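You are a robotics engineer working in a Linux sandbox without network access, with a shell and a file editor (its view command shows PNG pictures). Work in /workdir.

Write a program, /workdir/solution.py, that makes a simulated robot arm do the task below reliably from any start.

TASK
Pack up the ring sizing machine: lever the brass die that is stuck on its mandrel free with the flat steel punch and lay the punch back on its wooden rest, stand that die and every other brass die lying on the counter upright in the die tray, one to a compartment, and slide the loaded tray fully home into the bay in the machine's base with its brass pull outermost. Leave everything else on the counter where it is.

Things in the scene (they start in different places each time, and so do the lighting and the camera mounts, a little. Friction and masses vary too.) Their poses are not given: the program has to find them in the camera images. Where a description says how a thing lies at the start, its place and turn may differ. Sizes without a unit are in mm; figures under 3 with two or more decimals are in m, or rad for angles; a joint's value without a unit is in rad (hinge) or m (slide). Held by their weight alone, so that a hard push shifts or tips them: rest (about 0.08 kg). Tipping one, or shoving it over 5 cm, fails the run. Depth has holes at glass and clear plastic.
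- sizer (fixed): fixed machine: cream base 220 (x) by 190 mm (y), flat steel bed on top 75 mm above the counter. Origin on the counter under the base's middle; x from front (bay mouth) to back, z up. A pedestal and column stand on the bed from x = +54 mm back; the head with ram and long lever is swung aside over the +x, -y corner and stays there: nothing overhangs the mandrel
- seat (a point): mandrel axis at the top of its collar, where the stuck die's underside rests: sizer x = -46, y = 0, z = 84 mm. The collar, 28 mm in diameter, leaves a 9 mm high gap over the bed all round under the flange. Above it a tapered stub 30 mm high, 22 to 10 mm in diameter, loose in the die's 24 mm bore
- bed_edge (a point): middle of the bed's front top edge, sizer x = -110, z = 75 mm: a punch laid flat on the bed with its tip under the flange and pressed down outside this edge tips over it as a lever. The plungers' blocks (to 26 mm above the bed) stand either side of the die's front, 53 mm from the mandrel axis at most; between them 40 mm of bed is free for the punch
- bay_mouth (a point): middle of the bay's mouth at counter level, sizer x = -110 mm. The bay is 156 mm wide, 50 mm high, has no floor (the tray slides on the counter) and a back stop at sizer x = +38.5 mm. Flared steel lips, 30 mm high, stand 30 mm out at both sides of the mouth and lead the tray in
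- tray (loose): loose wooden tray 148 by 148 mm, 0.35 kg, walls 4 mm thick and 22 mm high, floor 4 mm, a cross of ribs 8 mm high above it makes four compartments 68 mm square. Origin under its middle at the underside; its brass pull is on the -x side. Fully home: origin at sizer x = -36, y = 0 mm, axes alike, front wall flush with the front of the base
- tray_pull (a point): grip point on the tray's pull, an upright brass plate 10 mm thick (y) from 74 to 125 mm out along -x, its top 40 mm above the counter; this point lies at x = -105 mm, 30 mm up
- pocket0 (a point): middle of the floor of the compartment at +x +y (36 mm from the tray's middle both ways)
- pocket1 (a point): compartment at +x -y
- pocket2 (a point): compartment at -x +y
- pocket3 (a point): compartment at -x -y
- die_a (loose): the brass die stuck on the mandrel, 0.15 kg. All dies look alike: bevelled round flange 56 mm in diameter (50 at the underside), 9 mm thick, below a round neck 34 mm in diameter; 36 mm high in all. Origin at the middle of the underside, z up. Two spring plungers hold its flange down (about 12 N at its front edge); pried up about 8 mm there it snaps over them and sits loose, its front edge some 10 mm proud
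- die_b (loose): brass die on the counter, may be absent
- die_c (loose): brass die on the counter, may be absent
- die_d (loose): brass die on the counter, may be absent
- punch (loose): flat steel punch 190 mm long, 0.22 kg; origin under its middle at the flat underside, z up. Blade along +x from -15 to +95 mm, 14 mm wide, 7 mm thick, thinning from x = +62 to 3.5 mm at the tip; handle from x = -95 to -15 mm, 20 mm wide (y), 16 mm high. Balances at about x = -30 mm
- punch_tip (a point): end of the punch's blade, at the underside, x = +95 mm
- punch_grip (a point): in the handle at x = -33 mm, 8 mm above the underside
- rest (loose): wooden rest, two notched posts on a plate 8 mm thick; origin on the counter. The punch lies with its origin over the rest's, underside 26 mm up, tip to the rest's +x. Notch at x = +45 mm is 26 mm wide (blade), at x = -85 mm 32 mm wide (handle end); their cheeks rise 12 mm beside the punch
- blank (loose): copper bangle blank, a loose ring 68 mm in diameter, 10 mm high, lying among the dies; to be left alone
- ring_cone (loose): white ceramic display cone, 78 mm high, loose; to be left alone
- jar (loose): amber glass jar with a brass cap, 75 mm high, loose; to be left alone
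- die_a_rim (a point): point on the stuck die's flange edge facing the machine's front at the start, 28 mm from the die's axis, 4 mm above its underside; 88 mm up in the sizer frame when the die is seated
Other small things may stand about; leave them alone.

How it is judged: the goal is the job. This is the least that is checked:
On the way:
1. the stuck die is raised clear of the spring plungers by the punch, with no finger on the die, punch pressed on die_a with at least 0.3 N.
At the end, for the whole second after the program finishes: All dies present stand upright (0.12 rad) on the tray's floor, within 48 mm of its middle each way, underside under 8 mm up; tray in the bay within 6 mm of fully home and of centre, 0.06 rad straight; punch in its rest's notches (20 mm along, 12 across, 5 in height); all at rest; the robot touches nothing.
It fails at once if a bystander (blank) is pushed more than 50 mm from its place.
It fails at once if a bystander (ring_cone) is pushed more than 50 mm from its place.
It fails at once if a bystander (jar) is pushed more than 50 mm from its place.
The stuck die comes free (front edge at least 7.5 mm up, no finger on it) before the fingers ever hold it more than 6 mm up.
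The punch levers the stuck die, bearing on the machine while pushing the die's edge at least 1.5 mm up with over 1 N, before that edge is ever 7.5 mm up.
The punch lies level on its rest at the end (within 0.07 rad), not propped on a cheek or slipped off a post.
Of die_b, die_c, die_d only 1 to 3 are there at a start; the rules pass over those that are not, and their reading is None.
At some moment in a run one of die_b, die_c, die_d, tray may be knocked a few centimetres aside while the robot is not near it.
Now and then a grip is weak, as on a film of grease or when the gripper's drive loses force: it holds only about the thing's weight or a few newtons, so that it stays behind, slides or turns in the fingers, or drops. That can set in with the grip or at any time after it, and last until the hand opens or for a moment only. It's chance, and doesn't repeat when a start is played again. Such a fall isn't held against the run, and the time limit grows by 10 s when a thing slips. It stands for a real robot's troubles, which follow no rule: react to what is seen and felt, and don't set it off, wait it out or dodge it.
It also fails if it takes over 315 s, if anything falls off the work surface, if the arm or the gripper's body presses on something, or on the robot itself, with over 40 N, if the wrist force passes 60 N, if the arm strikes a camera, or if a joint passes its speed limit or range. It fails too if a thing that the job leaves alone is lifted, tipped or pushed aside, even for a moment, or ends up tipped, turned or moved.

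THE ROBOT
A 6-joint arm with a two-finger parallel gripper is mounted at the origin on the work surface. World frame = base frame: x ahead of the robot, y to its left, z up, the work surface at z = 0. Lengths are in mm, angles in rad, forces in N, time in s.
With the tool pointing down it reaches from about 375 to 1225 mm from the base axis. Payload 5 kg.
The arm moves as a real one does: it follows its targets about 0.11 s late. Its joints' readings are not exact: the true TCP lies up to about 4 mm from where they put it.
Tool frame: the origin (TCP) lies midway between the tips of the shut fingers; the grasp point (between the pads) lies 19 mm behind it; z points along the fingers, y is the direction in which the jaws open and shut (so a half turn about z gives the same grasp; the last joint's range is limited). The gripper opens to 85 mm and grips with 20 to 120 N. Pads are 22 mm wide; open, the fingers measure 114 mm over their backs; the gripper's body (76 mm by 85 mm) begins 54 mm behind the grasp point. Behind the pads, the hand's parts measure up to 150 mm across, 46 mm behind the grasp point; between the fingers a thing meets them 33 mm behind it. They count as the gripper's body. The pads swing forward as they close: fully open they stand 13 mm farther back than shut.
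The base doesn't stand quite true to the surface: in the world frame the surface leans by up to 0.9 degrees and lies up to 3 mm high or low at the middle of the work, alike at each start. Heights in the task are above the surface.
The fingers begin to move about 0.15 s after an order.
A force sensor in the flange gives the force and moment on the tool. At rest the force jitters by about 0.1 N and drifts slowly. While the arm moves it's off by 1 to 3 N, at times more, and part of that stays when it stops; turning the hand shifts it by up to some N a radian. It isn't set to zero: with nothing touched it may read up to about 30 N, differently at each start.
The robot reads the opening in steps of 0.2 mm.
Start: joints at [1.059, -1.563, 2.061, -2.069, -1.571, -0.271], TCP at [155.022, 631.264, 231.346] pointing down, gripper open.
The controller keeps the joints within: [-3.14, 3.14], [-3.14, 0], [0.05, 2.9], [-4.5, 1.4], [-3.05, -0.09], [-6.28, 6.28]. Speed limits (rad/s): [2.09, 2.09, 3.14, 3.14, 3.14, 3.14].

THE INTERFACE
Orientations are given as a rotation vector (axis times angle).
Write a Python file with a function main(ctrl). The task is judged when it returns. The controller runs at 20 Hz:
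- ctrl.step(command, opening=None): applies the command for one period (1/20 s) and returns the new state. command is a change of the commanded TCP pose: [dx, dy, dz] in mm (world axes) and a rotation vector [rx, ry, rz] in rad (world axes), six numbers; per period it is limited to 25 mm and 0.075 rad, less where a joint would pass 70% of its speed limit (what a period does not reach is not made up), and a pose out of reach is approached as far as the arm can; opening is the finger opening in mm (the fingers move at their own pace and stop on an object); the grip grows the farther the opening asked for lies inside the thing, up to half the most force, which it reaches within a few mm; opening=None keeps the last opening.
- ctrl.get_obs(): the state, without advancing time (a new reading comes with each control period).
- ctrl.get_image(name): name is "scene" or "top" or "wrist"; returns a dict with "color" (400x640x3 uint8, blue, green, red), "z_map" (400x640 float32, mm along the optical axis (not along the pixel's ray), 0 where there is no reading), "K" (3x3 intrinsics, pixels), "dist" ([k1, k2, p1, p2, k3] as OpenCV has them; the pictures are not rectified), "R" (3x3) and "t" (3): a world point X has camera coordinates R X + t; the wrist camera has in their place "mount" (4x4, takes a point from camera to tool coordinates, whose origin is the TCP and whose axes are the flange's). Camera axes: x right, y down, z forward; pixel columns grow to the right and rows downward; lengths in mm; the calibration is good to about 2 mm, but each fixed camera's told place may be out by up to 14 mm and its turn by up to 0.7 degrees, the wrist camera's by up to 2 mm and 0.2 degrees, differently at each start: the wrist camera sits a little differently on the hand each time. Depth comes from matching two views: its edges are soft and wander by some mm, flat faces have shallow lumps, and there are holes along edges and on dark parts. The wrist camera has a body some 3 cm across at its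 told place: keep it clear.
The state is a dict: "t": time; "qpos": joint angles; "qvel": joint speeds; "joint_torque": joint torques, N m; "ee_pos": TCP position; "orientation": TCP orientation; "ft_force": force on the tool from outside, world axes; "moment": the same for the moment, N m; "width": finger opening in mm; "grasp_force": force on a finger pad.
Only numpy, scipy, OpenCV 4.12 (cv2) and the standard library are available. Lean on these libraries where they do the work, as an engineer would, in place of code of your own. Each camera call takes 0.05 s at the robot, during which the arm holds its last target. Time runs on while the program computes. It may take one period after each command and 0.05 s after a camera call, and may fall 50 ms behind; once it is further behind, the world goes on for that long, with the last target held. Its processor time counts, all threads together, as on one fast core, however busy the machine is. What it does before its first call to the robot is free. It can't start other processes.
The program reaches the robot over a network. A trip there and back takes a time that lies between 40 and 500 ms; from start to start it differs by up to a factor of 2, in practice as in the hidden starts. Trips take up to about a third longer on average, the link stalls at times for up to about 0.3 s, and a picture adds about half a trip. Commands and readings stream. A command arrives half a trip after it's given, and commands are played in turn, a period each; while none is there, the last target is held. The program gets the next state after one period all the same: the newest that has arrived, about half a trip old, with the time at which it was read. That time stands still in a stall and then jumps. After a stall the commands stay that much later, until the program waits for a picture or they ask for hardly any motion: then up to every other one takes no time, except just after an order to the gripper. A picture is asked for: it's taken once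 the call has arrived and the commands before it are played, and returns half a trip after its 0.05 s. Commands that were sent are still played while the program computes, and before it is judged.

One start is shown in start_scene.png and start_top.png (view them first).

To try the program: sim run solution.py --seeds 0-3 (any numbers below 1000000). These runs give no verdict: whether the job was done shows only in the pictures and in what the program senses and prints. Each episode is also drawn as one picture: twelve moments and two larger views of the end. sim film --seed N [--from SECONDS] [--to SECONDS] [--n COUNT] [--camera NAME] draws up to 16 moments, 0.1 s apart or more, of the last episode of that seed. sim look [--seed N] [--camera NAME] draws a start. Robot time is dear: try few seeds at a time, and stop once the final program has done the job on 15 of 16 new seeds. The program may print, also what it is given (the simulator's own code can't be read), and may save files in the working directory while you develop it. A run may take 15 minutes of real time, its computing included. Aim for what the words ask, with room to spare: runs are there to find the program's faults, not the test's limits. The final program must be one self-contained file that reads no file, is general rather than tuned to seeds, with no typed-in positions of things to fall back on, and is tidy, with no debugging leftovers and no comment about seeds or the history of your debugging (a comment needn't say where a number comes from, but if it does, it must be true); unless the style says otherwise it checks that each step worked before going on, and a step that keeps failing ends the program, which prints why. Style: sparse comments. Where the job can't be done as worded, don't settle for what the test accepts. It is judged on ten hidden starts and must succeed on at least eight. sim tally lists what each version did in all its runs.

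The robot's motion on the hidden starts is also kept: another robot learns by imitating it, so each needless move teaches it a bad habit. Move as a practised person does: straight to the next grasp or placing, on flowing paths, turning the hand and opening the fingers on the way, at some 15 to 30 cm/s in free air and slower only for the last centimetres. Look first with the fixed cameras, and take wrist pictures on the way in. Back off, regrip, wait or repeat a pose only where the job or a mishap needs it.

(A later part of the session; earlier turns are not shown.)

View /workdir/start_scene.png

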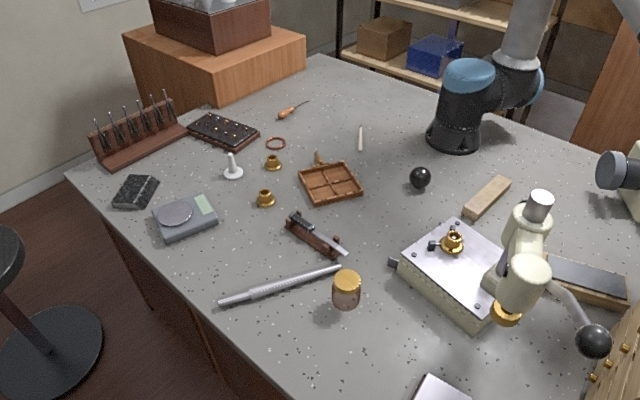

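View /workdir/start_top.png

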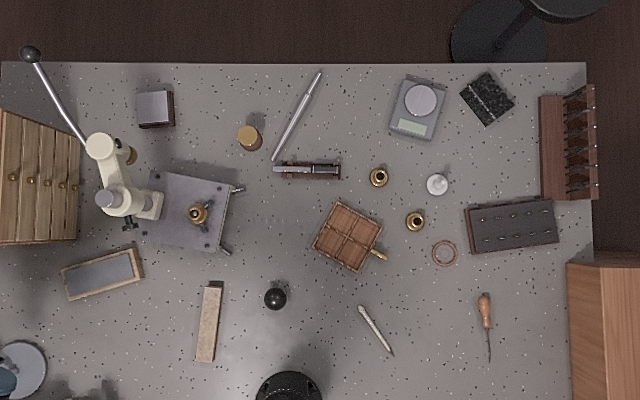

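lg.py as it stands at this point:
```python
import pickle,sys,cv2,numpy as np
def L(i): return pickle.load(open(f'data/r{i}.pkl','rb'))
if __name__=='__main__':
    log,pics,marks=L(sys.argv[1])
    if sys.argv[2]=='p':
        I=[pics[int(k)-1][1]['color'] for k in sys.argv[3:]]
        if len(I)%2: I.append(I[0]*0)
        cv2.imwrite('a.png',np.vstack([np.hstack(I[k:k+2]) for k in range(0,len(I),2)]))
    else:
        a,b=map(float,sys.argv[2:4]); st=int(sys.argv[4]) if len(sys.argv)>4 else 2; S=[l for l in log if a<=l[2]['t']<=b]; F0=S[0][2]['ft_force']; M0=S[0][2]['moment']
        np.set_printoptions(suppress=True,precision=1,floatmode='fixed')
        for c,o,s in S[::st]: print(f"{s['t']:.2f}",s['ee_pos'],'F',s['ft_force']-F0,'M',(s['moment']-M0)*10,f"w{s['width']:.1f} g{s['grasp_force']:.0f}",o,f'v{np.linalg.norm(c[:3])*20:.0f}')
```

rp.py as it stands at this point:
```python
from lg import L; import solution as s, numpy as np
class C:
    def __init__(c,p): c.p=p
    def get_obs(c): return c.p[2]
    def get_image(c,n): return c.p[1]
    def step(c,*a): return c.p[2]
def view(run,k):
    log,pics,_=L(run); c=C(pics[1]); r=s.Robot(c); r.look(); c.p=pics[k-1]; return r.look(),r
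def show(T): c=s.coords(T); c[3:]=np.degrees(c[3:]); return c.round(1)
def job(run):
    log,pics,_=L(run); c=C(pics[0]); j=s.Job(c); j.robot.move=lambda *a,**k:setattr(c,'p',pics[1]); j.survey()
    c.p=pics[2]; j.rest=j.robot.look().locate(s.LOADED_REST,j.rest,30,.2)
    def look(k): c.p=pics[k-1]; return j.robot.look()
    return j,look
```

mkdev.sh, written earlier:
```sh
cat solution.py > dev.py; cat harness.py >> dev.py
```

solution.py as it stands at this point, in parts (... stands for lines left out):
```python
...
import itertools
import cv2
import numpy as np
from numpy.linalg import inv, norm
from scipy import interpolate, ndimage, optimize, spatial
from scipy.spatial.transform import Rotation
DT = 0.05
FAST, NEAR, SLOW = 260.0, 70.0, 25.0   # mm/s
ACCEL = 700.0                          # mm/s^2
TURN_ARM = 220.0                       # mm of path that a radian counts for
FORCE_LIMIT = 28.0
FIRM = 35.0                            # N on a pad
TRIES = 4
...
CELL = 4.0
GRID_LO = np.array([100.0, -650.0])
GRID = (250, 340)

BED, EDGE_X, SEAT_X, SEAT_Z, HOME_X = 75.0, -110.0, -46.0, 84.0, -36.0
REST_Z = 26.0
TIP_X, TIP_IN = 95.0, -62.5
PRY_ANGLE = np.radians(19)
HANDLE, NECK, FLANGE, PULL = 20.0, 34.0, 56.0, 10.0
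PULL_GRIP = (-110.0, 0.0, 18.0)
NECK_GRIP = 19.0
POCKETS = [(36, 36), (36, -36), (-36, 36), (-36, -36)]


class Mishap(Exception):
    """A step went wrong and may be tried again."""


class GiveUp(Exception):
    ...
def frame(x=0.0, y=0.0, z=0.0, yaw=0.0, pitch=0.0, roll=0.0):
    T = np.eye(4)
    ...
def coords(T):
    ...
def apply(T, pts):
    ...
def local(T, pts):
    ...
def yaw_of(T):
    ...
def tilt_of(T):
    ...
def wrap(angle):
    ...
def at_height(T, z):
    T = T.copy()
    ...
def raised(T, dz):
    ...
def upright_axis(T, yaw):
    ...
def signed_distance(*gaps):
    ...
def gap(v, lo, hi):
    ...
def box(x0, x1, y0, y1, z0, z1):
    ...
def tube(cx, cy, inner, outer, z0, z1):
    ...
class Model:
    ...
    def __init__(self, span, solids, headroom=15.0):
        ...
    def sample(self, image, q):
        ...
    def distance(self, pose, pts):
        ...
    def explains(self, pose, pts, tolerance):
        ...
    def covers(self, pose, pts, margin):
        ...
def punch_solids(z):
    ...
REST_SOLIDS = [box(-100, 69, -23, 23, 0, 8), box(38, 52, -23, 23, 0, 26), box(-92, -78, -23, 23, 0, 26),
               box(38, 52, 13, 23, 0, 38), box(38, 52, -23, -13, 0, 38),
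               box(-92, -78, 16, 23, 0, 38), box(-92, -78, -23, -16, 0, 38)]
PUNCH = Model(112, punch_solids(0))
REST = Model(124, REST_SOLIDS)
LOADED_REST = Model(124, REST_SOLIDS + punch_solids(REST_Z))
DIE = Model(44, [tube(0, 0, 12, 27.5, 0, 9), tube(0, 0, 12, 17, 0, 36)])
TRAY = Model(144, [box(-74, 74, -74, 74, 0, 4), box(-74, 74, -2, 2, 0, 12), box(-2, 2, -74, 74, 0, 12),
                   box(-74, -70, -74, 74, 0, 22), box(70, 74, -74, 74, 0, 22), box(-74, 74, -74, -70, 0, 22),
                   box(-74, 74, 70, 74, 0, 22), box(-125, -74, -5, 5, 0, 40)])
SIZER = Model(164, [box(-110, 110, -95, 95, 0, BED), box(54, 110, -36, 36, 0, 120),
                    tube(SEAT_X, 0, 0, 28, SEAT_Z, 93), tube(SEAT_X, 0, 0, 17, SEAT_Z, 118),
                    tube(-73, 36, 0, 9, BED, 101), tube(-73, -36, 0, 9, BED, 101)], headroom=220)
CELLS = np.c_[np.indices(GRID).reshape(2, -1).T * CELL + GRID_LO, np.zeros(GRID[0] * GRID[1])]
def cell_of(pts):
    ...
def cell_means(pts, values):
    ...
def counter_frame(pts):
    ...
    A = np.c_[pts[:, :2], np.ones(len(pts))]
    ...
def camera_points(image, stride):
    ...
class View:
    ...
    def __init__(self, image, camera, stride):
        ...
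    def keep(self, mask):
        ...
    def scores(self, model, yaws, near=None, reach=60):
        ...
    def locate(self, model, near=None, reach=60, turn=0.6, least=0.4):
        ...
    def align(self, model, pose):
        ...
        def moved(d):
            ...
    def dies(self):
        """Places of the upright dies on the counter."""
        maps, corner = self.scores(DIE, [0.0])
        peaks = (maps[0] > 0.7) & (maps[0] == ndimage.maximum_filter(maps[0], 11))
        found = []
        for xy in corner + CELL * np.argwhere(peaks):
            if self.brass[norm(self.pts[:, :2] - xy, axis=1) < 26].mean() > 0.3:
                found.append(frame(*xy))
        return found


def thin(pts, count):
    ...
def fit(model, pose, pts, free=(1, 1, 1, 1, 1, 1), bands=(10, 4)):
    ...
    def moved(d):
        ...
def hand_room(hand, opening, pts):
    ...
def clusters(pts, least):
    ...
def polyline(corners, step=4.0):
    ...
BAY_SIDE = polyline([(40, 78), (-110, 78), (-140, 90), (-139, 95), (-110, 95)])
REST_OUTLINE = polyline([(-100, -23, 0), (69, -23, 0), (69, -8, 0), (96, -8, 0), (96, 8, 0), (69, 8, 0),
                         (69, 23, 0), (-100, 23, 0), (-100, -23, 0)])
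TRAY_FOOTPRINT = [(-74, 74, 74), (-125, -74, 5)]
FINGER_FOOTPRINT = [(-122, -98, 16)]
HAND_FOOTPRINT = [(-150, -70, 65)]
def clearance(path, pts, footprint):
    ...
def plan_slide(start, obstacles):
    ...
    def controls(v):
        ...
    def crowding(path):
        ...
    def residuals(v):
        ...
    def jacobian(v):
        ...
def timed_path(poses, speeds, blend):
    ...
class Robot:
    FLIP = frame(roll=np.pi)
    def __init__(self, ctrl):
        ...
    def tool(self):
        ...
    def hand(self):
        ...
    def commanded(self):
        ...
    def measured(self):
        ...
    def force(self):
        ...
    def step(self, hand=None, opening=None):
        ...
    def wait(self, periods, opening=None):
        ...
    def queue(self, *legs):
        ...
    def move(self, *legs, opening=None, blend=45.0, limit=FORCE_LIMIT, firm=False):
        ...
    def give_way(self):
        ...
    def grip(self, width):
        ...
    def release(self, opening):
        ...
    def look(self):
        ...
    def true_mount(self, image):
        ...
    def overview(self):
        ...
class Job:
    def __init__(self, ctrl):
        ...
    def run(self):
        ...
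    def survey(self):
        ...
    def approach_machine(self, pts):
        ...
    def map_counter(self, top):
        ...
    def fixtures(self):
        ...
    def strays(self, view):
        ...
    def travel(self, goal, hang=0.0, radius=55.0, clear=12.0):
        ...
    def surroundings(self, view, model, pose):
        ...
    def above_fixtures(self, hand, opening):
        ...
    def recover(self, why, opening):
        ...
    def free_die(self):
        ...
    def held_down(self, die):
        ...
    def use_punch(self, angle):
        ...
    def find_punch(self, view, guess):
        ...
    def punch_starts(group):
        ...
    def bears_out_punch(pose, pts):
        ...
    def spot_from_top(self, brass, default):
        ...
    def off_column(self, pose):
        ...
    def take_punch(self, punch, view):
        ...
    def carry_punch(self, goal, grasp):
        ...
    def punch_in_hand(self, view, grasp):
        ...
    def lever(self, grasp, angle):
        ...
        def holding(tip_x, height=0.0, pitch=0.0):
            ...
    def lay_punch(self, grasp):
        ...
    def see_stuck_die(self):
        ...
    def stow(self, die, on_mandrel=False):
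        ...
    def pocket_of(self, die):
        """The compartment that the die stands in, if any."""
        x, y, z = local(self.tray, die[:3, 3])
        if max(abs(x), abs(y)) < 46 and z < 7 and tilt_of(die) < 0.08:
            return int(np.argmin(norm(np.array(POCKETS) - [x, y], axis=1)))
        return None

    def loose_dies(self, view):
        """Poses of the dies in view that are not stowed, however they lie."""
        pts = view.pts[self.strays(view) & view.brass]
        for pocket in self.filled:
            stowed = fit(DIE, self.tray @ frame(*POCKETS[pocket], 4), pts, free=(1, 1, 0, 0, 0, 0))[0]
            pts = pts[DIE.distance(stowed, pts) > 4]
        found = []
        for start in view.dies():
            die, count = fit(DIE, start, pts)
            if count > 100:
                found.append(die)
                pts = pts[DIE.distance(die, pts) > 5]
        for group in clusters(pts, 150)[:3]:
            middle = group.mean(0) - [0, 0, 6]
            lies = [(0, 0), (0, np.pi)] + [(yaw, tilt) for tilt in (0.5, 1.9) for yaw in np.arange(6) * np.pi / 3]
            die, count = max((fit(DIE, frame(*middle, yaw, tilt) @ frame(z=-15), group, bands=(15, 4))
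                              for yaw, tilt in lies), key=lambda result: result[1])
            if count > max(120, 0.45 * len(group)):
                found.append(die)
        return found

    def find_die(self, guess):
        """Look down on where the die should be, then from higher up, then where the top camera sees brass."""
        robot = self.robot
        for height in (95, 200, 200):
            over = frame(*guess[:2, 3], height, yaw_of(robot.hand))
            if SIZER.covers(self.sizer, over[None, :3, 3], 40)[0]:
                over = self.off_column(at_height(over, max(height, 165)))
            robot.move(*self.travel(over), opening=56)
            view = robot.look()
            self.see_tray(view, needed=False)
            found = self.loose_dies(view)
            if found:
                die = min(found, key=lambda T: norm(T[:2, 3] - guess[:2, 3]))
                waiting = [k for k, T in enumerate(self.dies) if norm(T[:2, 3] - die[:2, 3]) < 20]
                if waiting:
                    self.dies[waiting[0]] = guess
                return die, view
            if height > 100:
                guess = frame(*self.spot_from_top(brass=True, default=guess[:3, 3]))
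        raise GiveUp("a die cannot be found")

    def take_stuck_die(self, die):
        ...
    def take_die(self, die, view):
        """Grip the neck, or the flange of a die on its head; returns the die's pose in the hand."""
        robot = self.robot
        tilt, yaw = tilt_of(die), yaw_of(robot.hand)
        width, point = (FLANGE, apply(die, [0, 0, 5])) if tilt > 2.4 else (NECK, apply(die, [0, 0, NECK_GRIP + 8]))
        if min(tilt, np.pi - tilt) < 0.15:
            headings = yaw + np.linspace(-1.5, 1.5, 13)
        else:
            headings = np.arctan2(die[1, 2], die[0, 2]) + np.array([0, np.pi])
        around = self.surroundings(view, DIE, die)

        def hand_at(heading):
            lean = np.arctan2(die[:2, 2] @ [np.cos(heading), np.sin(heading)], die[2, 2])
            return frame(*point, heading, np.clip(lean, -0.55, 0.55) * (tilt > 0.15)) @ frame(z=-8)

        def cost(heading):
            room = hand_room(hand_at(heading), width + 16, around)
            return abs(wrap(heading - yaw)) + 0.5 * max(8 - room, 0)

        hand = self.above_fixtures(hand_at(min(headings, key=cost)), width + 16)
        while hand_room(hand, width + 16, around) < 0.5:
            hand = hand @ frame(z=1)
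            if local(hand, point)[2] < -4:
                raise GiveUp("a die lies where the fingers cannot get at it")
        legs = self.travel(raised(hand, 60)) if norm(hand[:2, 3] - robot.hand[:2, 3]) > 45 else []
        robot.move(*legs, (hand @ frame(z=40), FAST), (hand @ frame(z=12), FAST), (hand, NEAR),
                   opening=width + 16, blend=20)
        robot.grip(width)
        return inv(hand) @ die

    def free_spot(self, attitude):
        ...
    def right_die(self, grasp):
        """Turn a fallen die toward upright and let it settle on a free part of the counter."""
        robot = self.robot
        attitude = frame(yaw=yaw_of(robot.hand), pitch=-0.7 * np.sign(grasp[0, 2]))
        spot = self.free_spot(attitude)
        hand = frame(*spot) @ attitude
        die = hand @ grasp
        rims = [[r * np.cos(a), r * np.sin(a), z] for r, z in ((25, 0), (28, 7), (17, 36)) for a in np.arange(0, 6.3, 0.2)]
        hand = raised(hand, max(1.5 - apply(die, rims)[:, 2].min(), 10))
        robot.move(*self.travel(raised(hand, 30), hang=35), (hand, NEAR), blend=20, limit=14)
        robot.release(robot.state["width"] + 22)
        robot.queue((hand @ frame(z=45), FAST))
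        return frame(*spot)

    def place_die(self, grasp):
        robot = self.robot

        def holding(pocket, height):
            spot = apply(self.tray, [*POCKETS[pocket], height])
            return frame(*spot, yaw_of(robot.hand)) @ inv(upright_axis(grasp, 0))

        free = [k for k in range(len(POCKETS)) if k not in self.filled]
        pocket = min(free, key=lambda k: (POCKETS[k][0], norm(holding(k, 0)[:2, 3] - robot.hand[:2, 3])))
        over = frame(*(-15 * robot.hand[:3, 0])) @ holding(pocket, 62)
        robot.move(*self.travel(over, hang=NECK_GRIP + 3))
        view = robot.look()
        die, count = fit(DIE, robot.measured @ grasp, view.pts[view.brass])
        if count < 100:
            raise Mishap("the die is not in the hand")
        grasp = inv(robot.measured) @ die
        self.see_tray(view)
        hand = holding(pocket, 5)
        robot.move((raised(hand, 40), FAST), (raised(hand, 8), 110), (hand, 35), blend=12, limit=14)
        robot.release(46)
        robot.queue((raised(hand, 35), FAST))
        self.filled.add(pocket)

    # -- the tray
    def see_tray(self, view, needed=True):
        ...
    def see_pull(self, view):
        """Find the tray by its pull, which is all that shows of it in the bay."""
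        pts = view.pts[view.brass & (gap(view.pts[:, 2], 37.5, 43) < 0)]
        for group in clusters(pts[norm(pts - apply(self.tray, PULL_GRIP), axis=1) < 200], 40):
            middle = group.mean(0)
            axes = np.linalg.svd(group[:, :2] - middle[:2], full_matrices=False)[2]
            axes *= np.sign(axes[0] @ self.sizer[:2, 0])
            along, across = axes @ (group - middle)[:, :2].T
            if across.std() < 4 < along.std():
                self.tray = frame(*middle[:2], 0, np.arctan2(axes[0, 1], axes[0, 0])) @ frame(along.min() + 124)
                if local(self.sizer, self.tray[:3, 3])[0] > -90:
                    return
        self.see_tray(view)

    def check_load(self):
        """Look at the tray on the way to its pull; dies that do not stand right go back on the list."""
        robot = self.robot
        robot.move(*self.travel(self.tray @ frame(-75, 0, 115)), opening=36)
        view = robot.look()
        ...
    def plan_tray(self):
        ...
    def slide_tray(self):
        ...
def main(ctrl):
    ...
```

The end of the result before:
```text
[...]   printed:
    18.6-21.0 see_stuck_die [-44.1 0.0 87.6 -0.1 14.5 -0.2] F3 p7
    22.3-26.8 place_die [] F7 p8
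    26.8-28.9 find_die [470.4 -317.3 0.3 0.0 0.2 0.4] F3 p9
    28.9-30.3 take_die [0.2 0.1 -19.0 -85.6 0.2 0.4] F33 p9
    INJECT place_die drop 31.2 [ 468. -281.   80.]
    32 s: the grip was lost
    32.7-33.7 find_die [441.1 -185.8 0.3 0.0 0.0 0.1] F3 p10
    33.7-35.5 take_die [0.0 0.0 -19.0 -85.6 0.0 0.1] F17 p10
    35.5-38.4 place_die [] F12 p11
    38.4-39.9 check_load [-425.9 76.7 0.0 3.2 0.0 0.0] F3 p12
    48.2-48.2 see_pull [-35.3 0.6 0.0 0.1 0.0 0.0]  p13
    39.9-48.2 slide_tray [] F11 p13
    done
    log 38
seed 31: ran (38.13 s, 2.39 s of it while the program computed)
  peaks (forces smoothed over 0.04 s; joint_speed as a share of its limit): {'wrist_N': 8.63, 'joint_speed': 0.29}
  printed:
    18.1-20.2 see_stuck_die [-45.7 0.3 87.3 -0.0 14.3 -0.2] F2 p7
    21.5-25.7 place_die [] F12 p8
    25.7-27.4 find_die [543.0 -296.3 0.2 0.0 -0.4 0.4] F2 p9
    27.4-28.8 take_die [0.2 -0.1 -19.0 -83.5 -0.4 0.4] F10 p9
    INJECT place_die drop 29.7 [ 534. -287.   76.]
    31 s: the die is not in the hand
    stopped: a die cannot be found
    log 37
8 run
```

```bash
cd /workdir; python3 - <<'E'
from lg import L; import cv2,numpy as np
print(len(L(37)[1]))
I=[L(r)[1][k-1][1]['color'] for r,k in ((32,8),(32,9),(37,10),(37,11),(37,12),(37,14))]
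cv2.imwrite('a.png',np.vstack([np.hstack(I[k:k+2]) for k in range(0,6,2)]))
E
```

View /workdir/a.png

```text
15
```

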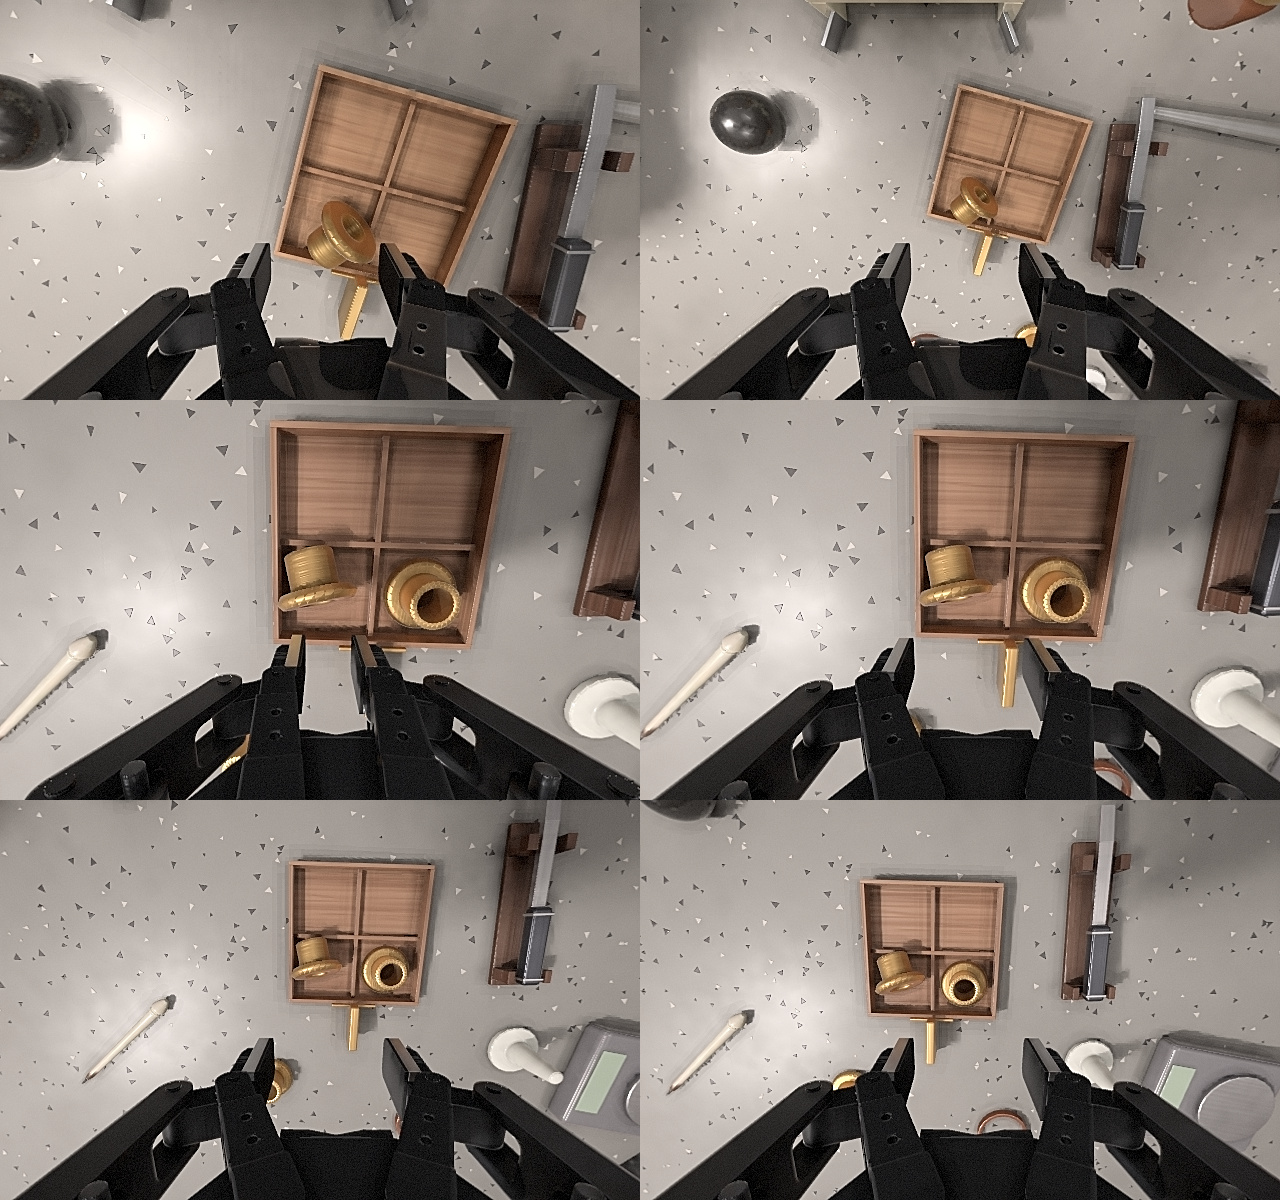

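```bash
cd /workdir; python3 - <<'E'
from rp import *; from numpy.linalg import inv; import time
np.set_printoptions(suppress=True)
for run,k,f in ((32,8,[]),(32,9,[]),(37,11,[3]),(37,12,[3])):
    j,look=job(run); v=look(k); j.see_tray(v); m=j.strays(v)&v.brass; pts=v.pts[m]
    for p in f:
        st=s.fit(s.DIE,j.tray@s.frame(*s.POCKETS[p],4),pts,free=(1,1,0,0,0,0))[0]; pts=pts[s.DIE.distance(st,pts)>4]
    G=s.clusters(pts,100); print(run,k,[len(g) for g in G],len(v.dies())); g=G[0]; t=time.time()
    mid=g.mean(0)-[0,0,9]; lies=[(0,0),(0,np.pi)]+[(y,t) for t in (.6,1.4,2.1) for y in np.arange(8)*np.pi/4]
    R=sorted((s.fit(s.DIE,s.frame(*mid,y,t)@s.frame(z=-13),g,bands=(25,10,4)) for y,t in lies),key=lambda r:-r[1])
    print(time.time()-t)
    for d,n in R[:7]: print('  ',n,s.local(j.tray,d[:3,3]).round(),d[:3,2].round(2))
E
```

```text
32 8 [751] 0
0.4498169422149658
   657 [-32.  19.  31.] [-0.69 -0.65 -0.32]
   657 [-32.  19.  31.] [-0.69 -0.65 -0.32]
   657 [-32.  19.  31.] [-0.69 -0.65 -0.32]
   337 [-31.  20.  40.] [-0.57 -0.6  -0.56]
   329 [-50.  23.  19.] [0.15 0.61 0.78]
   325 [-46.  28.  17.] [0.34 0.39 0.86]
   319 [-48.  26.  18.] [0.24 0.49 0.84]
32 9 [345] 0
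0.3849599361419678
   301 [-32.  19.  31.] [-0.68 -0.65 -0.33]
   301 [-32.  19.  31.] [-0.68 -0.65 -0.33]
   162 [-28.  23.  37.] [-0.5  -0.72 -0.49]
   155 [-47.  26.  18.] [0.23 0.48 0.85]
   150 [-46.  29.  18.] [0.34 0.38 0.86]
   150 [-47.  28.  18.] [0.29 0.42 0.86]
   150 [-33.  18.  40.] [-0.61 -0.56 -0.57]
37 11 [643] 0
0.5256993770599365
   606 [-39.  42.  31.] [-0.1   0.95 -0.31]
   604 [-39.  42.  31.] [-0.09  0.95 -0.3 ]
   602 [-39.  42.  31.] [-0.09  0.95 -0.3 ]
   282 [-35.  41.  29.] [-0.08  0.99 -0.1 ]
   276 [-35.  41.  29.] [-0.09  0.99 -0.1 ]
   266 [-18.  47.  18.] [ 0.03 -0.56  0.83]
   249 [-16.  54.  21.] [ 0.3  -0.69  0.66]
37 12 [320, 119] 0
0.3906137943267822
   287 [-39.  43.  31.] [-0.07  0.95 -0.31]
   153 [-40.  48.  39.] [ 0.08  0.84 -0.54]
   126 [-20.  46.  18.] [-0.04 -0.46  0.89]
   119 [-24.  54.  22.] [ 0.38 -0.51  0.77]
   115 [-38.  47.  35.] [-0.04  0.95 -0.31]
   114 [-38.  46.  34.] [-0.05  0.95 -0.3 ]
   112 [-19.  43.  49.] [-0.43 -0.65 -0.63]
```

```bash
cd /workdir; python3 - <<'E'
s=open('solution.py').read()
def rep(a,b,n=1):
    global s
    assert s.count(a)>=1,a
    s=s.replace(a,b)
def between(a,b,new):
    global s
    i=s.index(a); j=s.index(b,i); s=s[:i]+new+s[j:]
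between("            if count > 100:\n                found.append(die)","        return found\n\n    def find_die",'''            if count > max(100, 0.65 * (DIE.distance(die, pts) < 6).sum()):
                found.append(die)
                pts = pts[DIE.distance(die, pts) > 5]
        if any(norm(die[:2, 3] - near[:2, 3]) < 60 for die in found):
            return found
        lies = [(0, 0), (0, np.pi), *itertools.product(np.arange(8) * np.pi / 4, (0.6, 1.4, 2.1))]
        for group in clusters(pts, 150)[:2]:
            middle = group.mean(0) - [0, 0, 9]
            fits = (fit(DIE, frame(*middle, *lie) @ frame(z=-13), group, bands=(25, 10, 4)) for lie in lies)
            die, count = max(fits, key=lambda result: result[1])
            if count > max(130, 0.65 * (DIE.distance(die, group) < 12).sum()):
                found.append(die)
''')
rep("def loose_dies(self, view):","def loose_dies(self, view, near):")
rep("self.loose_dies(view)","self.loose_dies(view, guess)")
rep("if tilt > 2.4 else","if tilt > 1.1 else")
rep("or the flange of a die on its head","or the flange of a die that has fallen over")
rep('''        die, count = fit(DIE, robot.measured @ grasp, view.pts[view.brass])
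        if count < 100:
''','''        pts = view.pts[view.brass & (view.pts[:, 2] > 44)]
        die, count = max((fit(DIE, raised(robot.measured @ grasp, dz), pts) for dz in (0, -12)),
                         key=lambda result: result[1])
        if count < 200:
''')
rep("lean, -0.55, 0.55) * (tilt > 0.15)) @ frame(z=-8)","lean, -0.55, 0.55) * (tilt > 0.15)) @ frame(z=-8)")
open('solution.py','w').write(s)
E
sh mkdev.sh; echo "[('place_die',0,26,40,'drop',4,0),('place_die',1,17,30,'drop',4,0)]" > inject.txt; sim run dev.py --seeds 26-26 > o.txt; sim run dev.py --seeds 31-35 >> o.txt; grep -vE "punch|lever|drawn|survey|stuck" o.txt
```

```text
seed 26: ran (66.55 s, 2.57 s of it while the program computed)
  peaks (forces smoothed over 0.04 s; joint_speed as a share of its limit): {'wrist_N': 9.32, 'joint_speed': 0.34}
  printed:
    INJECT place_die drop 24.1 [502.  19. 128.]
    25 s: the die is not in the hand
    26.3-27.2 find_die [520.6 -55.0 4.2 180.0 0.3 -0.2] F2 p9
    27.2-29.7 find_die [602.0 -269.3 0.3 0.0 0.1 0.3] F3 p10
    29.7-31.2 take_die [0.2 0.0 -19.0 -87.6 0.1 0.3] F6 p10
    32 s: the grip was lost
    32.8-33.9 find_die [601.5 -269.3 0.3 0.0 -0.0 0.2] F3 p11
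    33.9-35.4 take_die [0.1 -0.0 -19.0 -87.6 -0.0 0.2] F27 p11
    35.4-38.8 place_die [] F9 p12
    38.8-41.2 find_die [525.6 -375.3 0.3 0.0 -0.1 0.1] F2 p13
    41.2-42.6 take_die [0.0 -0.0 -19.0 -87.6 -0.1 0.1] F6 p13
    42.6-46.7 place_die [] F9 p14
    46.7-49.9 find_die [385.4 -458.6 0.2 -0.0 0.1 0.2] F3 p15
    49.9-51.3 take_die [0.1 0.1 -19.0 -87.6 0.1 0.2] F8 p15
    51.3-55.9 place_die [] F10 p16
    55.9-57.7 check_load [-264.2 -89.2 0.0 -16.2 0.0 0.0] F2 p17
    65.1-65.1 see_pull [-35.6 -0.0 0.0 -0.2 0.0 0.0]  p18
    57.7-65.1 slide_tray [] F6 p18
    done
    log 40
1 run
seed 31: stopped at 48.60 s: the force at the wrist passed 60 N (48.6 s, 3.27 s of it while the program computed)
  peaks (forces smoothed over 0.04 s; joint_speed as a share of its limit): {'wrist_N': 61.58, 'joint_speed': 0.45}
  printed:
    21.6-25.8 place_die [] F12 p8
    25.8-27.5 find_die [542.9 -296.4 0.3 -0.0 0.1 0.3] F2 p9
    27.5-29.0 take_die [0.1 0.0 -19.0 -83.4 0.1 0.3] F14 p9
    INJECT place_die drop 29.9 [ 526. -276.   80.]
    31 s: the die is not in the hand
    31.8-32.7 find_die [452.6 -163.3 31.2 177.1 71.2 173.4] F2 p11
    36 s: the grip did not take
    37.6-38.5 find_die [380.1 -313.9 9.5 -180.0 -0.5 -178.6] F2 p12
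    42 s: the grip did not take
    43.7-44.6 find_die [381.3 -315.4 0.4 0.0 -0.3 0.2] F2 p13
    44.6-46.1 take_die [0.1 0.1 -19.0 -4.1 -0.3 0.2] F29 p13
    log 43
seed 32: ran (56.04 s, 2.55 s of it while the program computed)
  peaks (forces smoothed over 0.04 s; joint_speed as a share of its limit): {'wrist_N': 10.86, 'joint_speed': 0.32}
  printed:
    21.4-25.7 place_die [] F7 p8
    25.7-27.8 find_die [506.3 -295.5 0.3 -0.0 0.2 0.2] F2 p9
    27.8-29.1 take_die [0.1 0.1 -19.0 -75.8 0.2 0.2] F9 p9
    INJECT place_die drop 29.9 [ 505. -295.   58.]
    31 s: the grip was lost
    31.5-32.8 find_die [451.2 -226.2 0.4 135.1 -0.1 0.2] F3 p10
    32.8-35.0 take_die [-0.1 0.1 -19.0 59.2 -0.1 0.2] F15 p10
    35.0-38.1 place_die [] F12 p11
    38.1-40.4 find_die [400.7 -387.4 0.3 -0.0 0.1 0.4] F3 p12
    40.4-41.9 take_die [0.2 0.1 -19.0 -75.8 0.1 0.4] F10 p12
    41.9-45.8 place_die [] F11 p13
    45.8-47.5 check_load [-278.7 28.9 0.0 4.0 0.0 0.0] F2 p14
    54.6-54.6 see_pull [-35.3 0.5 0.0 0.2 0.0 0.0]  p15
    47.5-54.6 slide_tray [] F16 p15
    done
    log 44
seed 33: ran (52.28 s, 1.67 s of it while the program computed)
  peaks (forces smoothed over 0.04 s; joint_speed as a share of its limit): {'wrist_N': 10.08, 'joint_speed': 0.31}
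  printed:
    24.1-28.8 place_die [] F7 p8
    28.8-31.2 find_die [428.4 -424.8 0.4 -0.0 0.1 0.1] F2 p9
    31.2-32.5 take_die [0.0 0.1 -19.0 -79.5 0.1 0.1] F10 p9
    INJECT place_die drop 33.5 [ 436. -402.   78.]
    34 s: the grip was lost
    35.0-36.2 find_die [458.4 -294.6 0.4 0.0 0.0 0.2] F3 p10
    36.2-37.9 take_die [0.1 0.0 -19.0 -79.5 0.0 0.2] F11 p10
    37.9-41.0 place_die [] F12 p11
    41.0-42.5 check_load [-482.5 -18.2 0.0 -8.7 0.0 0.0] F2 p12
    50.9-50.9 see_pull [-35.3 1.0 0.0 0.4 0.0 0.0]  p13
    42.5-50.9 slide_tray [] F8 p13
    done
    log 42
seed 34: ran (50.34 s, 2.33 s of it while the program computed)
  peaks (forces smoothed over 0.04 s; joint_speed as a share of its limit): {'wrist_N': 11.21, 'joint_speed': 0.27}
  printed:
    INJECT place_die drop 23.7 [577. 198. 161.]
    24 s: the grip was lost
    25.7-27.0 find_die [574.6 46.1 0.1 0.0 0.2 0.4] F3 p8
    27.0-29.3 take_die [0.2 0.1 -19.0 -92.2 0.2 0.4] F10 p8
    29.3-32.6 place_die [] F12 p9
    32.6-34.7 find_die [515.3 -306.3 0.3 -0.0 0.3 -0.1] F3 p10
    34.7-36.1 take_die [-0.0 0.1 -19.0 -92.2 0.3 -0.1] F14 p10
    36.1-39.5 place_die [] F10 p11
    39.5-41.0 check_load [-337.8 -32.0 0.0 21.9 0.0 0.0] F3 p12
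    48.9-48.9 see_pull [-35.9 1.5 0.0 0.6 0.0 0.0]  p13
    41.0-48.9 slide_tray [] F8 p13
    done
    log 41
seed 35: ran (71.79 s, 3.32 s of it while the program computed)
  peaks (forces smoothed over 0.04 s; joint_speed as a share of its limit): {'wrist_N': 13.7, 'joint_speed': 0.28}
  printed:
    9 s: the grip was lost
    INJECT place_die drop 26.7 [560.  80. 151.]
    27 s: the grip was lost
    28.7-29.8 find_die [513.5 -23.8 0.2 90.0 -0.2 -0.0] F3 p9
    29.8-32.0 take_die [0.1 0.0 -19.0 12.5 -0.2 -0.0] F18 p9
    32.0-35.2 place_die [] F13 p10
    35.2-37.2 find_die [592.5 -281.1 0.3 -0.0 -0.3 0.3] F2 p11
    37.2-38.6 take_die [0.1 -0.1 -19.0 -77.5 -0.3 0.3] F7 p11
    38.6-41.7 place_die [] F9 p12
    41.7-43.7 find_die [445.8 -373.6 0.3 -0.0 -0.1 0.3] F2 p13
    43.7-45.0 take_die [0.2 -0.0 -19.0 -77.5 -0.1 0.3] F12 p13
    45.0-48.6 place_die [] F11 p14
    48.6-50.8 find_die [551.3 -385.3 0.3 0.0 -0.0 0.2] F3 p15
    50.8-52.1 take_die [0.1 0.0 -19.0 -77.5 -0.0 0.2] F8 p15
    52.1-55.9 place_die [] F9 p16
    55.9-57.6 check_load [-375.5 191.0 0.0 -33.4 0.0 0.0] F2 p17
    60 s: the grip went weak
    61.3-61.3 see_pull [-375.2 189.6 0.0 -32.5 0.0 0.0]  p18
    70.4-70.4 see_pull [-35.3 -1.5 0.0 -0.7 0.0 0.0]  p19
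    57.6-70.4 slide_tray [] F16 p19
    done
    log 45
5 run
```

```bash
cd /workdir; python3 lg.py 43 34.5 36.5 2;  python3 lg.py 43 40.2 42.3 2; python3 lg.py 43 46 49 3; python3 lg.py 43 p 11 12 13 14
```

View /workdir/a.png

```text
34.52 [ 468.2 -175.9   70.9] F [0.0 0.0 0.0] M [0.0 0.0 0.0] w71.9 g0 72.0 v40
34.61 [ 469.1 -173.7   68.2] F [-0.3  0.3  0.8] M [ 0.1 -1.1  0.4] w71.9 g0 72.0 v39
34.71 [ 470.0 -171.2   65.2] F [-0.6 -0.1 -0.6] M [-0.2 -2.4  0.6] w71.9 g0 72.0 v32
34.82 [ 471.1 -168.6   62.1] F [-0.2 -0.9 -0.7] M [-0.7 -4.0  1.0] w71.9 g0 72.0 v22
34.91 [ 472.0 -166.6   59.6] F [ 0.4 -1.5 -1.4] M [-1.7 -5.9  1.7] w71.9 g0 72.0 v39
35.00 [ 472.5 -165.2   57.8] F [-0.2 -0.8 -1.0] M [-1.7 -5.7  1.5] w71.9 g0 72.0 v88
35.11 [ 472.8 -163.8   55.6] F [ 0.7 -1.8  0.3] M [-2.4 -6.3  1.8] w71.9 g0 72.0 v123
35.21 [ 471.2 -163.2   51.4] F [ 0.4 -1.3 -0.7] M [-2.8 -6.8  1.8] w71.9 g0 72.0 v103
35.30 [ 467.4 -163.0   44.3] F [ 0.1 -1.4 -1.2] M [-2.9 -6.8  1.9] w71.9 g0 72.0 v50
35.41 [ 461.1 -163.2   33.8] F [-0.5 -0.8 -1.5] M [-2.9 -6.7  1.9] w71.9 g0 72.0 v8
35.51 [ 456.1 -163.2   25.8] F [-0.2 -1.5 -0.8] M [-2.9 -6.7  1.8] w71.9 g0 46.0 v0
35.62 [ 453.5 -163.4   21.4] F [-0.0 -1.8 -1.4] M [-2.9 -6.6  1.9] w71.9 g0 46.0 v0
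35.71 [ 452.9 -163.4   20.4] F [ 0.3 -1.4 -0.9] M [-2.9 -6.6  1.8] w71.9 g0 46.0 v0
35.79 [ 452.9 -163.5   20.3] F [ 0.4 -1.3 -1.0] M [-2.9 -6.7  1.9] w70.6 g0 46.0 v0
35.91 [ 452.9 -163.5   20.3] F [ 1.2 -1.3  3.1] M [-4.4 -2.7  2.6] w54.2 g8 46.0 v0
36.00 [ 453.3 -163.7   20.7] F [-0.1  1.0 12.0] M [ 1.0 12.0 -0.7] w50.8 g60 46.0 v0
36.12 [ 453.3 -163.7   20.7] F [ 0.1  0.8 11.4] M [ 0.6 11.2 -0.5] w50.8 g60 64.838 v0
36.21 [ 453.3 -163.7   20.7] F [ 0.2  0.8 11.3] M [ 0.6 11.2 -0.6] w50.8 g60 64.838 v0
36.30 [ 453.3 -163.7   20.7] F [ 0.1  0.7 11.4] M [ 0.7 11.1 -0.6] w50.8 g60 64.838 v0
36.41 [ 453.2 -163.7   20.6] F [ 0.1 -0.9 -1.9] M [-2.8 -8.0  1.8] w54.4 g2 None v6
36.50 [ 452.9 -163.5   20.3] F [ 0.1 -1.4 -1.0] M [-2.9 -6.6  1.9] w64.6 g0 None v53
40.25 [ 438.3 -196.2   86.4] F [0.0 0.0 0.0] M [0.0 0.0 0.0] w68.8 g0 72.0 v211
40.34 [ 430.8 -212.4   83.1] F [-0.3 -0.9 -1.0] M [-0.7  1.8 -0.1] w71.9 g0 72.0 v211
40.44 [ 422.2 -231.0   79.4] F [-0.3 -0.2 -0.2] M [-0.9  3.4 -0.2] w71.9 g0 72.0 v199
40.55 [ 412.7 -251.4   75.4] F [-0.9  1.0 -2.3] M [-1.1  5.2 -0.3] w71.9 g0 72.0 v152
40.65 [ 404.2 -269.9   71.8] F [-0.9  0.4 -0.6] M [-1.8  7.0 -0.3] w71.9 g0 72.0 v109
40.74 [ 397.1 -285.2   68.9] F [-2.1 -1.3 -1.2] M [-2.3  8.6 -0.6] w71.9 g0 72.0 v109
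40.83 [ 391.8 -296.4   66.7] F [-1.5 -0.1 -1.2] M [-2.2  9.1 -0.7] w71.9 g0 72.0 v119
40.95 [ 384.6 -308.0   62.2] F [-1.0 -0.2 -0.2] M [-2.3  9.1 -0.6] w71.9 g0 72.0 v111
41.03 [ 379.2 -312.4   57.1] F [-1.7 -0.9 -0.6] M [-2.2  9.6 -0.6] w71.9 g0 72.0 v108
41.14 [ 372.2 -314.8   48.0] F [-2.1 -0.1  0.1] M [-1.8 10.3 -0.5] w71.9 g0 72.0 v128
41.24 [ 368.8 -315.2   38.0] F [-2.2  0.5 -1.3] M [-1.9 10.7 -0.3] w71.9 g0 72.0 v102
41.34 [ 370.7 -315.1   27.5] F [-2.6  1.0 -1.0] M [-1.6 10.6 -0.3] w71.9 g0 72.0 v49
41.45 [ 376.5 -314.6   16.1] F [-2.0 -0.3 -1.2] M [-1.7  9.9 -0.3] w71.9 g0 72.0 v7
41.52 [ 379.8 -314.2   10.6] F [-2.0  0.9 -1.2] M [-1.7  9.8 -0.3] w71.9 g0 46.0 v0
41.63 [ 383.1 -313.7    5.0] F [-1.5 -0.1 -0.2] M [-1.7  9.9 -0.4] w71.9 g0 46.0 v0
41.74 [ 384.0 -313.7    3.7] F [-1.6  0.5 -0.3] M [-1.6 10.0 -0.3] w71.9 g0 46.0 v0
41.84 [ 384.1 -313.7    3.6] F [-1.5  0.4 -0.4] M [-1.6  9.9 -0.3] w68.6 g0 46.0 v0
41.94 [ 384.1 -313.7    3.6] F [-1.5  0.5 -0.2] M [-1.6  9.9 -0.4] w54.2 g0 46.0 v0
42.02 [ 384.2 -313.8    3.7] F [-3.0  1.1  6.2] M [0.4 3.6 1.0] w46.2 g5 46.0 v0
42.14 [ 384.2 -313.9    3.7] F [-2.8  1.3  5.2] M [0.8 4.0 1.2] w46.2 g5 60.176 v0
42.24 [ 384.2 -313.9    3.8] F [-2.7  1.5  5.2] M [0.7 4.1 1.2] w46.2 g5 60.176 v0
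46.02 [ 381.2 -315.9   14.8] F [0.0 0.0 0.0] M [0.0 0.0 0.0] w31.7 g59 24.0 v0
46.17 [ 381.2 -315.9   14.8] F [ 0.1 -0.2 -0.9] M [-0.7 -0.6 -0.0] w31.7 g59 None v23
46.33 [ 381.2 -315.9   14.8] F [ 1.5 -1.8 -5.9] M [-5.3 -4.0 -0.1] w31.7 g59 None v122
46.48 [ 380.8 -315.4   18.7] F [  1.4  -1.2 -11.3] M [-3.8 -2.3 -0.1] w31.5 g60 None v163
46.63 [ 380.7 -315.5   35.3] F [  0.8  -0.8 -10.7] M [-4.0 -2.1 -0.0] w31.5 g60 None v148
46.77 [ 381.6 -314.4   56.0] F [  1.0  -2.5 -10.9] M [-4.8 -1.9 -0.0] w31.5 g60 None v158
46.92 [ 387.3 -303.3   74.7] F [ 0.1 -2.2 -8.9] M [-4.8 -1.7  0.0] w31.5 g60 None v235
47.08 [ 397.5 -282.8   79.8] F [-0.2 -2.8 -9.2] M [-4.9 -1.6  0.1] w31.5 g60 None v257
47.23 [ 412.1 -253.3   79.4] F [ 1.2 -2.6 -9.2] M [-4.3 -2.0 -0.0] w31.5 g60 None v182
47.37 [ 427.8 -221.7   78.6] F [ 1.6 -0.3 -9.2] M [-3.1 -2.7 -0.0] w31.5 g60 None v75
47.50 [ 439.6 -197.6   78.0] F [ 1.2 -1.0 -9.7] M [-2.1 -3.1 -0.0] w31.5 g60 None v4
47.67 [ 447.2 -182.0   77.6] F [  1.6  -0.6 -10.0] M [-2.6 -3.0  0.1] w31.5 g60 None v0
48.17 [ 448.5 -179.5   77.5] F [ -0.0  -1.2 -10.0] M [-3.7 -2.4 -0.0] w31.5 g60 None v52
48.34 [ 449.2 -179.4   77.1] F [-1.0 -1.8 -9.4] M [-3.8 -1.5  0.1] w31.5 g60 None v117
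48.51 [ 457.3 -179.4   71.6] F [-6.9 -1.7 16.0] M [-0.9 13.4  0.9] w31.5 g62 None v113
```

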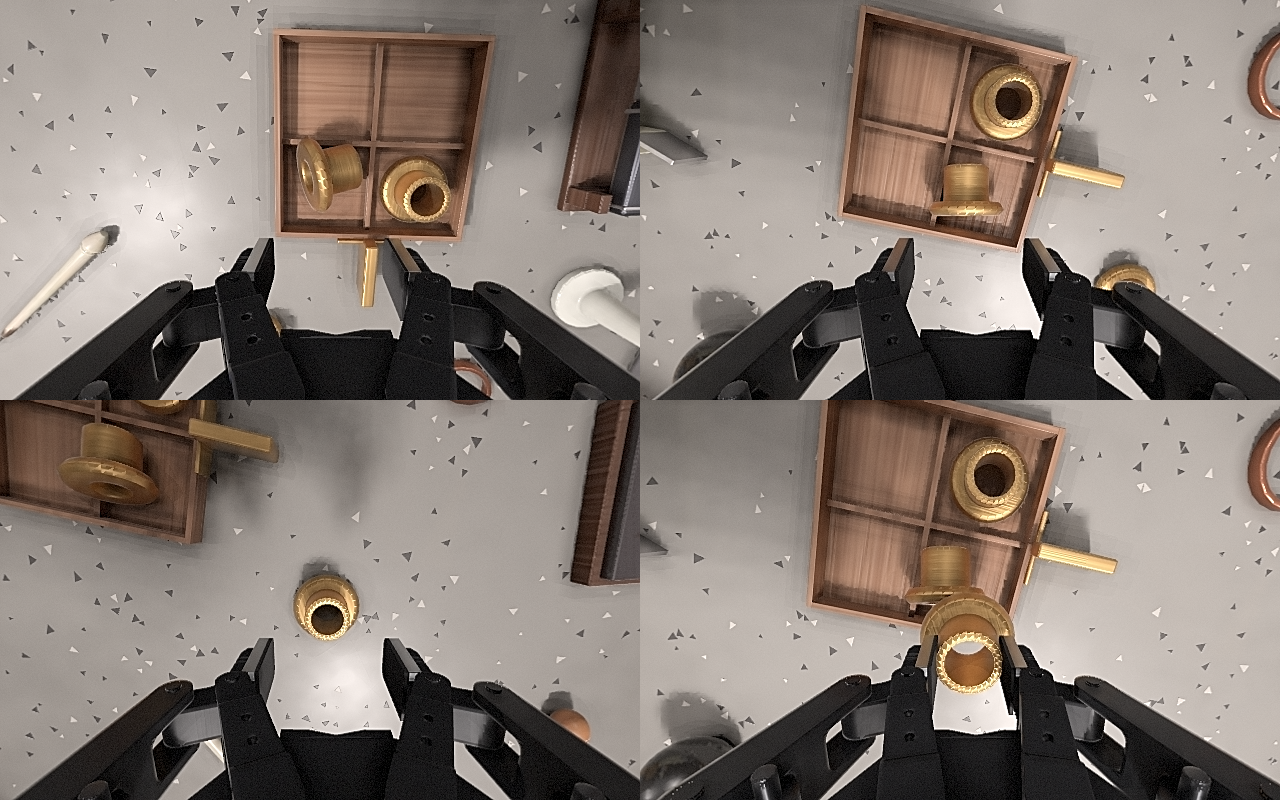

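```bash
cd /workdir; python3 - <<'E'
s=open('solution.py').read()
def rep(a,b,n=1):
    global s
    assert s.count(a)>=1,a
    s=s.replace(a,b)
def between(a,b,new):
    global s
    i=s.index(a); j=s.index(b,i); s=s[:i]+new+s[j:]
rep("20.0, 34.0, 56.0, 10.0","20.0, 34.0, 54.0, 10.0")
between("    def loose_dies(","    def find_die(",'''    def loose_die(self, view, near):
        """The nearest die in view that is neither stowed nor waiting its turn, however it lies."""
        pts = view.pts[self.strays(view) & view.brass]
        for place in [self.tray @ frame(*POCKETS[pocket], 4) for pocket in self.filled] + self.dies:
            pts = pts[DIE.distance(fit(DIE, place, pts, free=(1, 1, 0, 0, 0, 0))[0], pts) > 5]
        lies = [(0, np.pi), *itertools.product(np.arange(10) * np.pi / 5, (0.6, 1.4, 2.0))]
        for group in sorted(clusters(pts, 150), key=lambda g: norm(g[:, :2] - near[:2, 3], axis=1).mean())[:3]:
            middle = group.mean(0) - [0, 0, 9]
            for attempt in ([(0, 0)], lies):
                fits = [fit(DIE, frame(*middle, *lie) @ frame(z=-13), group, bands=(25, 10, 4)) for lie in attempt]
                die, count = max(fits, key=lambda result: result[1])
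                if count > max(130, 0.7 * (DIE.distance(die, group) < 12).sum()) and apply(die, RIMS)[:, 2].min() > -3:
                    return die
        return None

''')
between("            found = self.loose_dies(","            if height > 100:",'''            die = self.loose_die(view, guess)
            if die is not None and height < 200 and norm(die[:2, 3] - guess[:2, 3]) > 90:
                guess = die
            elif die is not None:
                return die, view
''')
rep("            if height > 100:","            elif height > 100:")
rep("for height in (95, 200, 200):","for height in (95, 170, 200, 200):")
between("        rims = [[r * np.cos","        hand = raised(hand, max(1.5","")
rep("apply(die, rims)","apply(die, RIMS)")
rep("POCKETS = [","RIMS = [(r * np.cos(a), r * np.sin(a), z) for r, z in ((25, 0), (28, 6), (17, 36)) for a in np.arange(32) * np.pi / 16]\nPOCKETS = [")
rep('''        pocket = min(free, key=lambda k: (POCKETS[k][0], norm(holding(k, 0)[:2, 3] - robot.hand[:2, 3])))
        over = frame(*(-15 * robot.hand[:3, 0])) @ holding(pocket, 62)
''','''        free.sort(key=lambda k: (POCKETS[k][0], norm(holding(k, 0)[:2, 3] - robot.hand[:2, 3])))
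        over = frame(*(-15 * robot.hand[:3, 0])) @ holding(free[0], 62)
''')
rep('''        self.see_tray(view)
        hand = holding(pocket, 5)
        robot.move((raised(hand, 40), FAST),''','''        self.see_tray(view)
        inside = local(self.tray, view.pts[view.steady & (gap(view.pts[:, 2], 9, 62) < 0)
                                           & (DIE.distance(die, view.pts) > 6)])[:, :2]
        pocket = next((k for k in free if (norm(inside - POCKETS[k], axis=1) < 28).sum() < 25), None)
        if pocket is None:
            raise GiveUp("no compartment is empty")
        hand = holding(pocket, 5)
        robot.move((raised(hand, 45), FAST),''')
rep("            spot = apply(self.tray, [*POCKETS[pocket], height])","            spot = apply(self.tray, [*POCKETS[pocket], height])")
open('solution.py','w').write(s)
E
python3 - <<'E'
from rp import *; from numpy.linalg import inv; import time
np.set_printoptions(suppress=True)
for run,k,f,g in ((32,8,[],0),(32,9,[],0),(37,11,[3],0),(37,12,[3],0),(43,11,[3],0),(43,12,[3],0),(43,13,[3],1),(2,9,[3],1),(2,11,[2,3],1),(2,13,[1,2,3],1),(5,9,[2],1),(5,11,[2,3],1),(40,9,[],0)):
    j,look=job(run); v=look(k); j.see_tray(v,False); j.filled=set(f); h=j.robot.measured
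    if g: j.dies=[d for d in j.dies if np.linalg.norm(d[:2,3]-h[:2,3])>30]
    t=time.time(); d=j.loose_die(v,h); print(run,k,None if d is None else (d[:3,3].round(1),np.degrees(s.tilt_of(d)).round()),h[:2,3].round(),round(time.time()-t,2))
E
```

```text
32 8 (array([533.5, -50.3,  31.3]), np.float64(109.0)) [511. -41.] 0.68
32 9 (array([532.9, -50.6,  31.4]), np.float64(109.0)) [511. -41.] 0.5
37 11 (array([ 457.6, -180.1,   30.6]), np.float64(108.0)) [ 462. -193.] 0.69
37 12 (array([ 457. , -180.3,   30.8]), np.float64(108.0)) [ 462. -193.] 0.57
43 11 (array([ 452.6, -163.3,   31.2]), np.float64(109.0)) [ 462. -193.] 0.64
43 12 None [ 453. -164.] 0.66
43 13 (array([ 381.3, -315.4,    0.4]), np.float64(0.0)) [ 384. -314.] 0.03
2 9 (array([ 578.5, -262.8,    0.3]), np.float64(0.0)) [ 576. -261.] 0.04
2 11 (array([ 599.5, -350.3,    0.3]), np.float64(0.0)) [ 596. -349.] 0.03
2 13 (array([ 408.5, -382.8,    0.3]), np.float64(0.0)) [ 408. -381.] 0.02
5 9 (array([ 551.3, -179.8,    0.3]), np.float64(0.0)) [ 552. -179.] 0.03
5 11 (array([ 536.6, -301.6,    0.2]), np.float64(1.0)) [ 532. -299.] 0.03
40 9 (array([520.7, -55. ,   4.2]), np.float64(0.0)) [514. -65.] 0.02
```

```bash
cd /workdir; python3 - <<'E'
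from rp import *; import itertools
np.set_printoptions(suppress=True)
j,look=job(43); v=look(12); j.see_tray(v); m=j.strays(v)&v.brass; pts=v.pts[m]; st=v.steady[m]
G=s.clusters(pts,100); print([(len(g),g.mean(0).round()) for g in G])
g=min(G,key=lambda g:np.linalg.norm(g.mean(0)[:2]-[453,-164])); 
for dz in (9,18):
  mid=g.mean(0)-[0,0,dz]
  R=sorted((s.fit(s.DIE,s.frame(*mid,y,t)@s.frame(z=-13),g,bands=(25,10,4)) for y,t in itertools.product(np.arange(10)*np.pi/5,(.6,1.4,2.))),key=lambda r:-r[1])
  for d,n in R[:4]: print('  ',n,(s.DIE.distance(d,g)<12).sum(),d[:3,3].round(),d[:3,2].round(2),s.apply(d,s.RIMS)[:,2].min())
E
```

```text
[(771, array([ 533., -185.,   24.])), (616, array([ 473., -163.,   42.])), (180, array([ 400., -310.,    8.]))]
   362 616 [ 456. -164.   29.] [ 0.98  0.15 -0.12] 0.33869271338669193
   360 616 [ 456. -164.   29.] [ 0.98  0.15 -0.12] 0.4467517334440956
   316 616 [ 457. -165.   29.] [ 1.    0.01 -0.1 ] 0.5637458319918451
   316 616 [ 457. -165.   29.] [ 1.    0.01 -0.1 ] 0.5806775656754795
   580 616 [ 453. -164.   31.] [ 0.95  0.07 -0.3 ] 2.0102173153599985
   580 616 [ 453. -164.   31.] [ 0.95  0.07 -0.3 ] 2.0064472561191273
   580 616 [ 453. -164.   31.] [ 0.95  0.07 -0.3 ] 2.003812610944003
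   580 616 [ 453. -164.   31.] [ 0.95  0.07 -0.29] 2.0164496691071676
```

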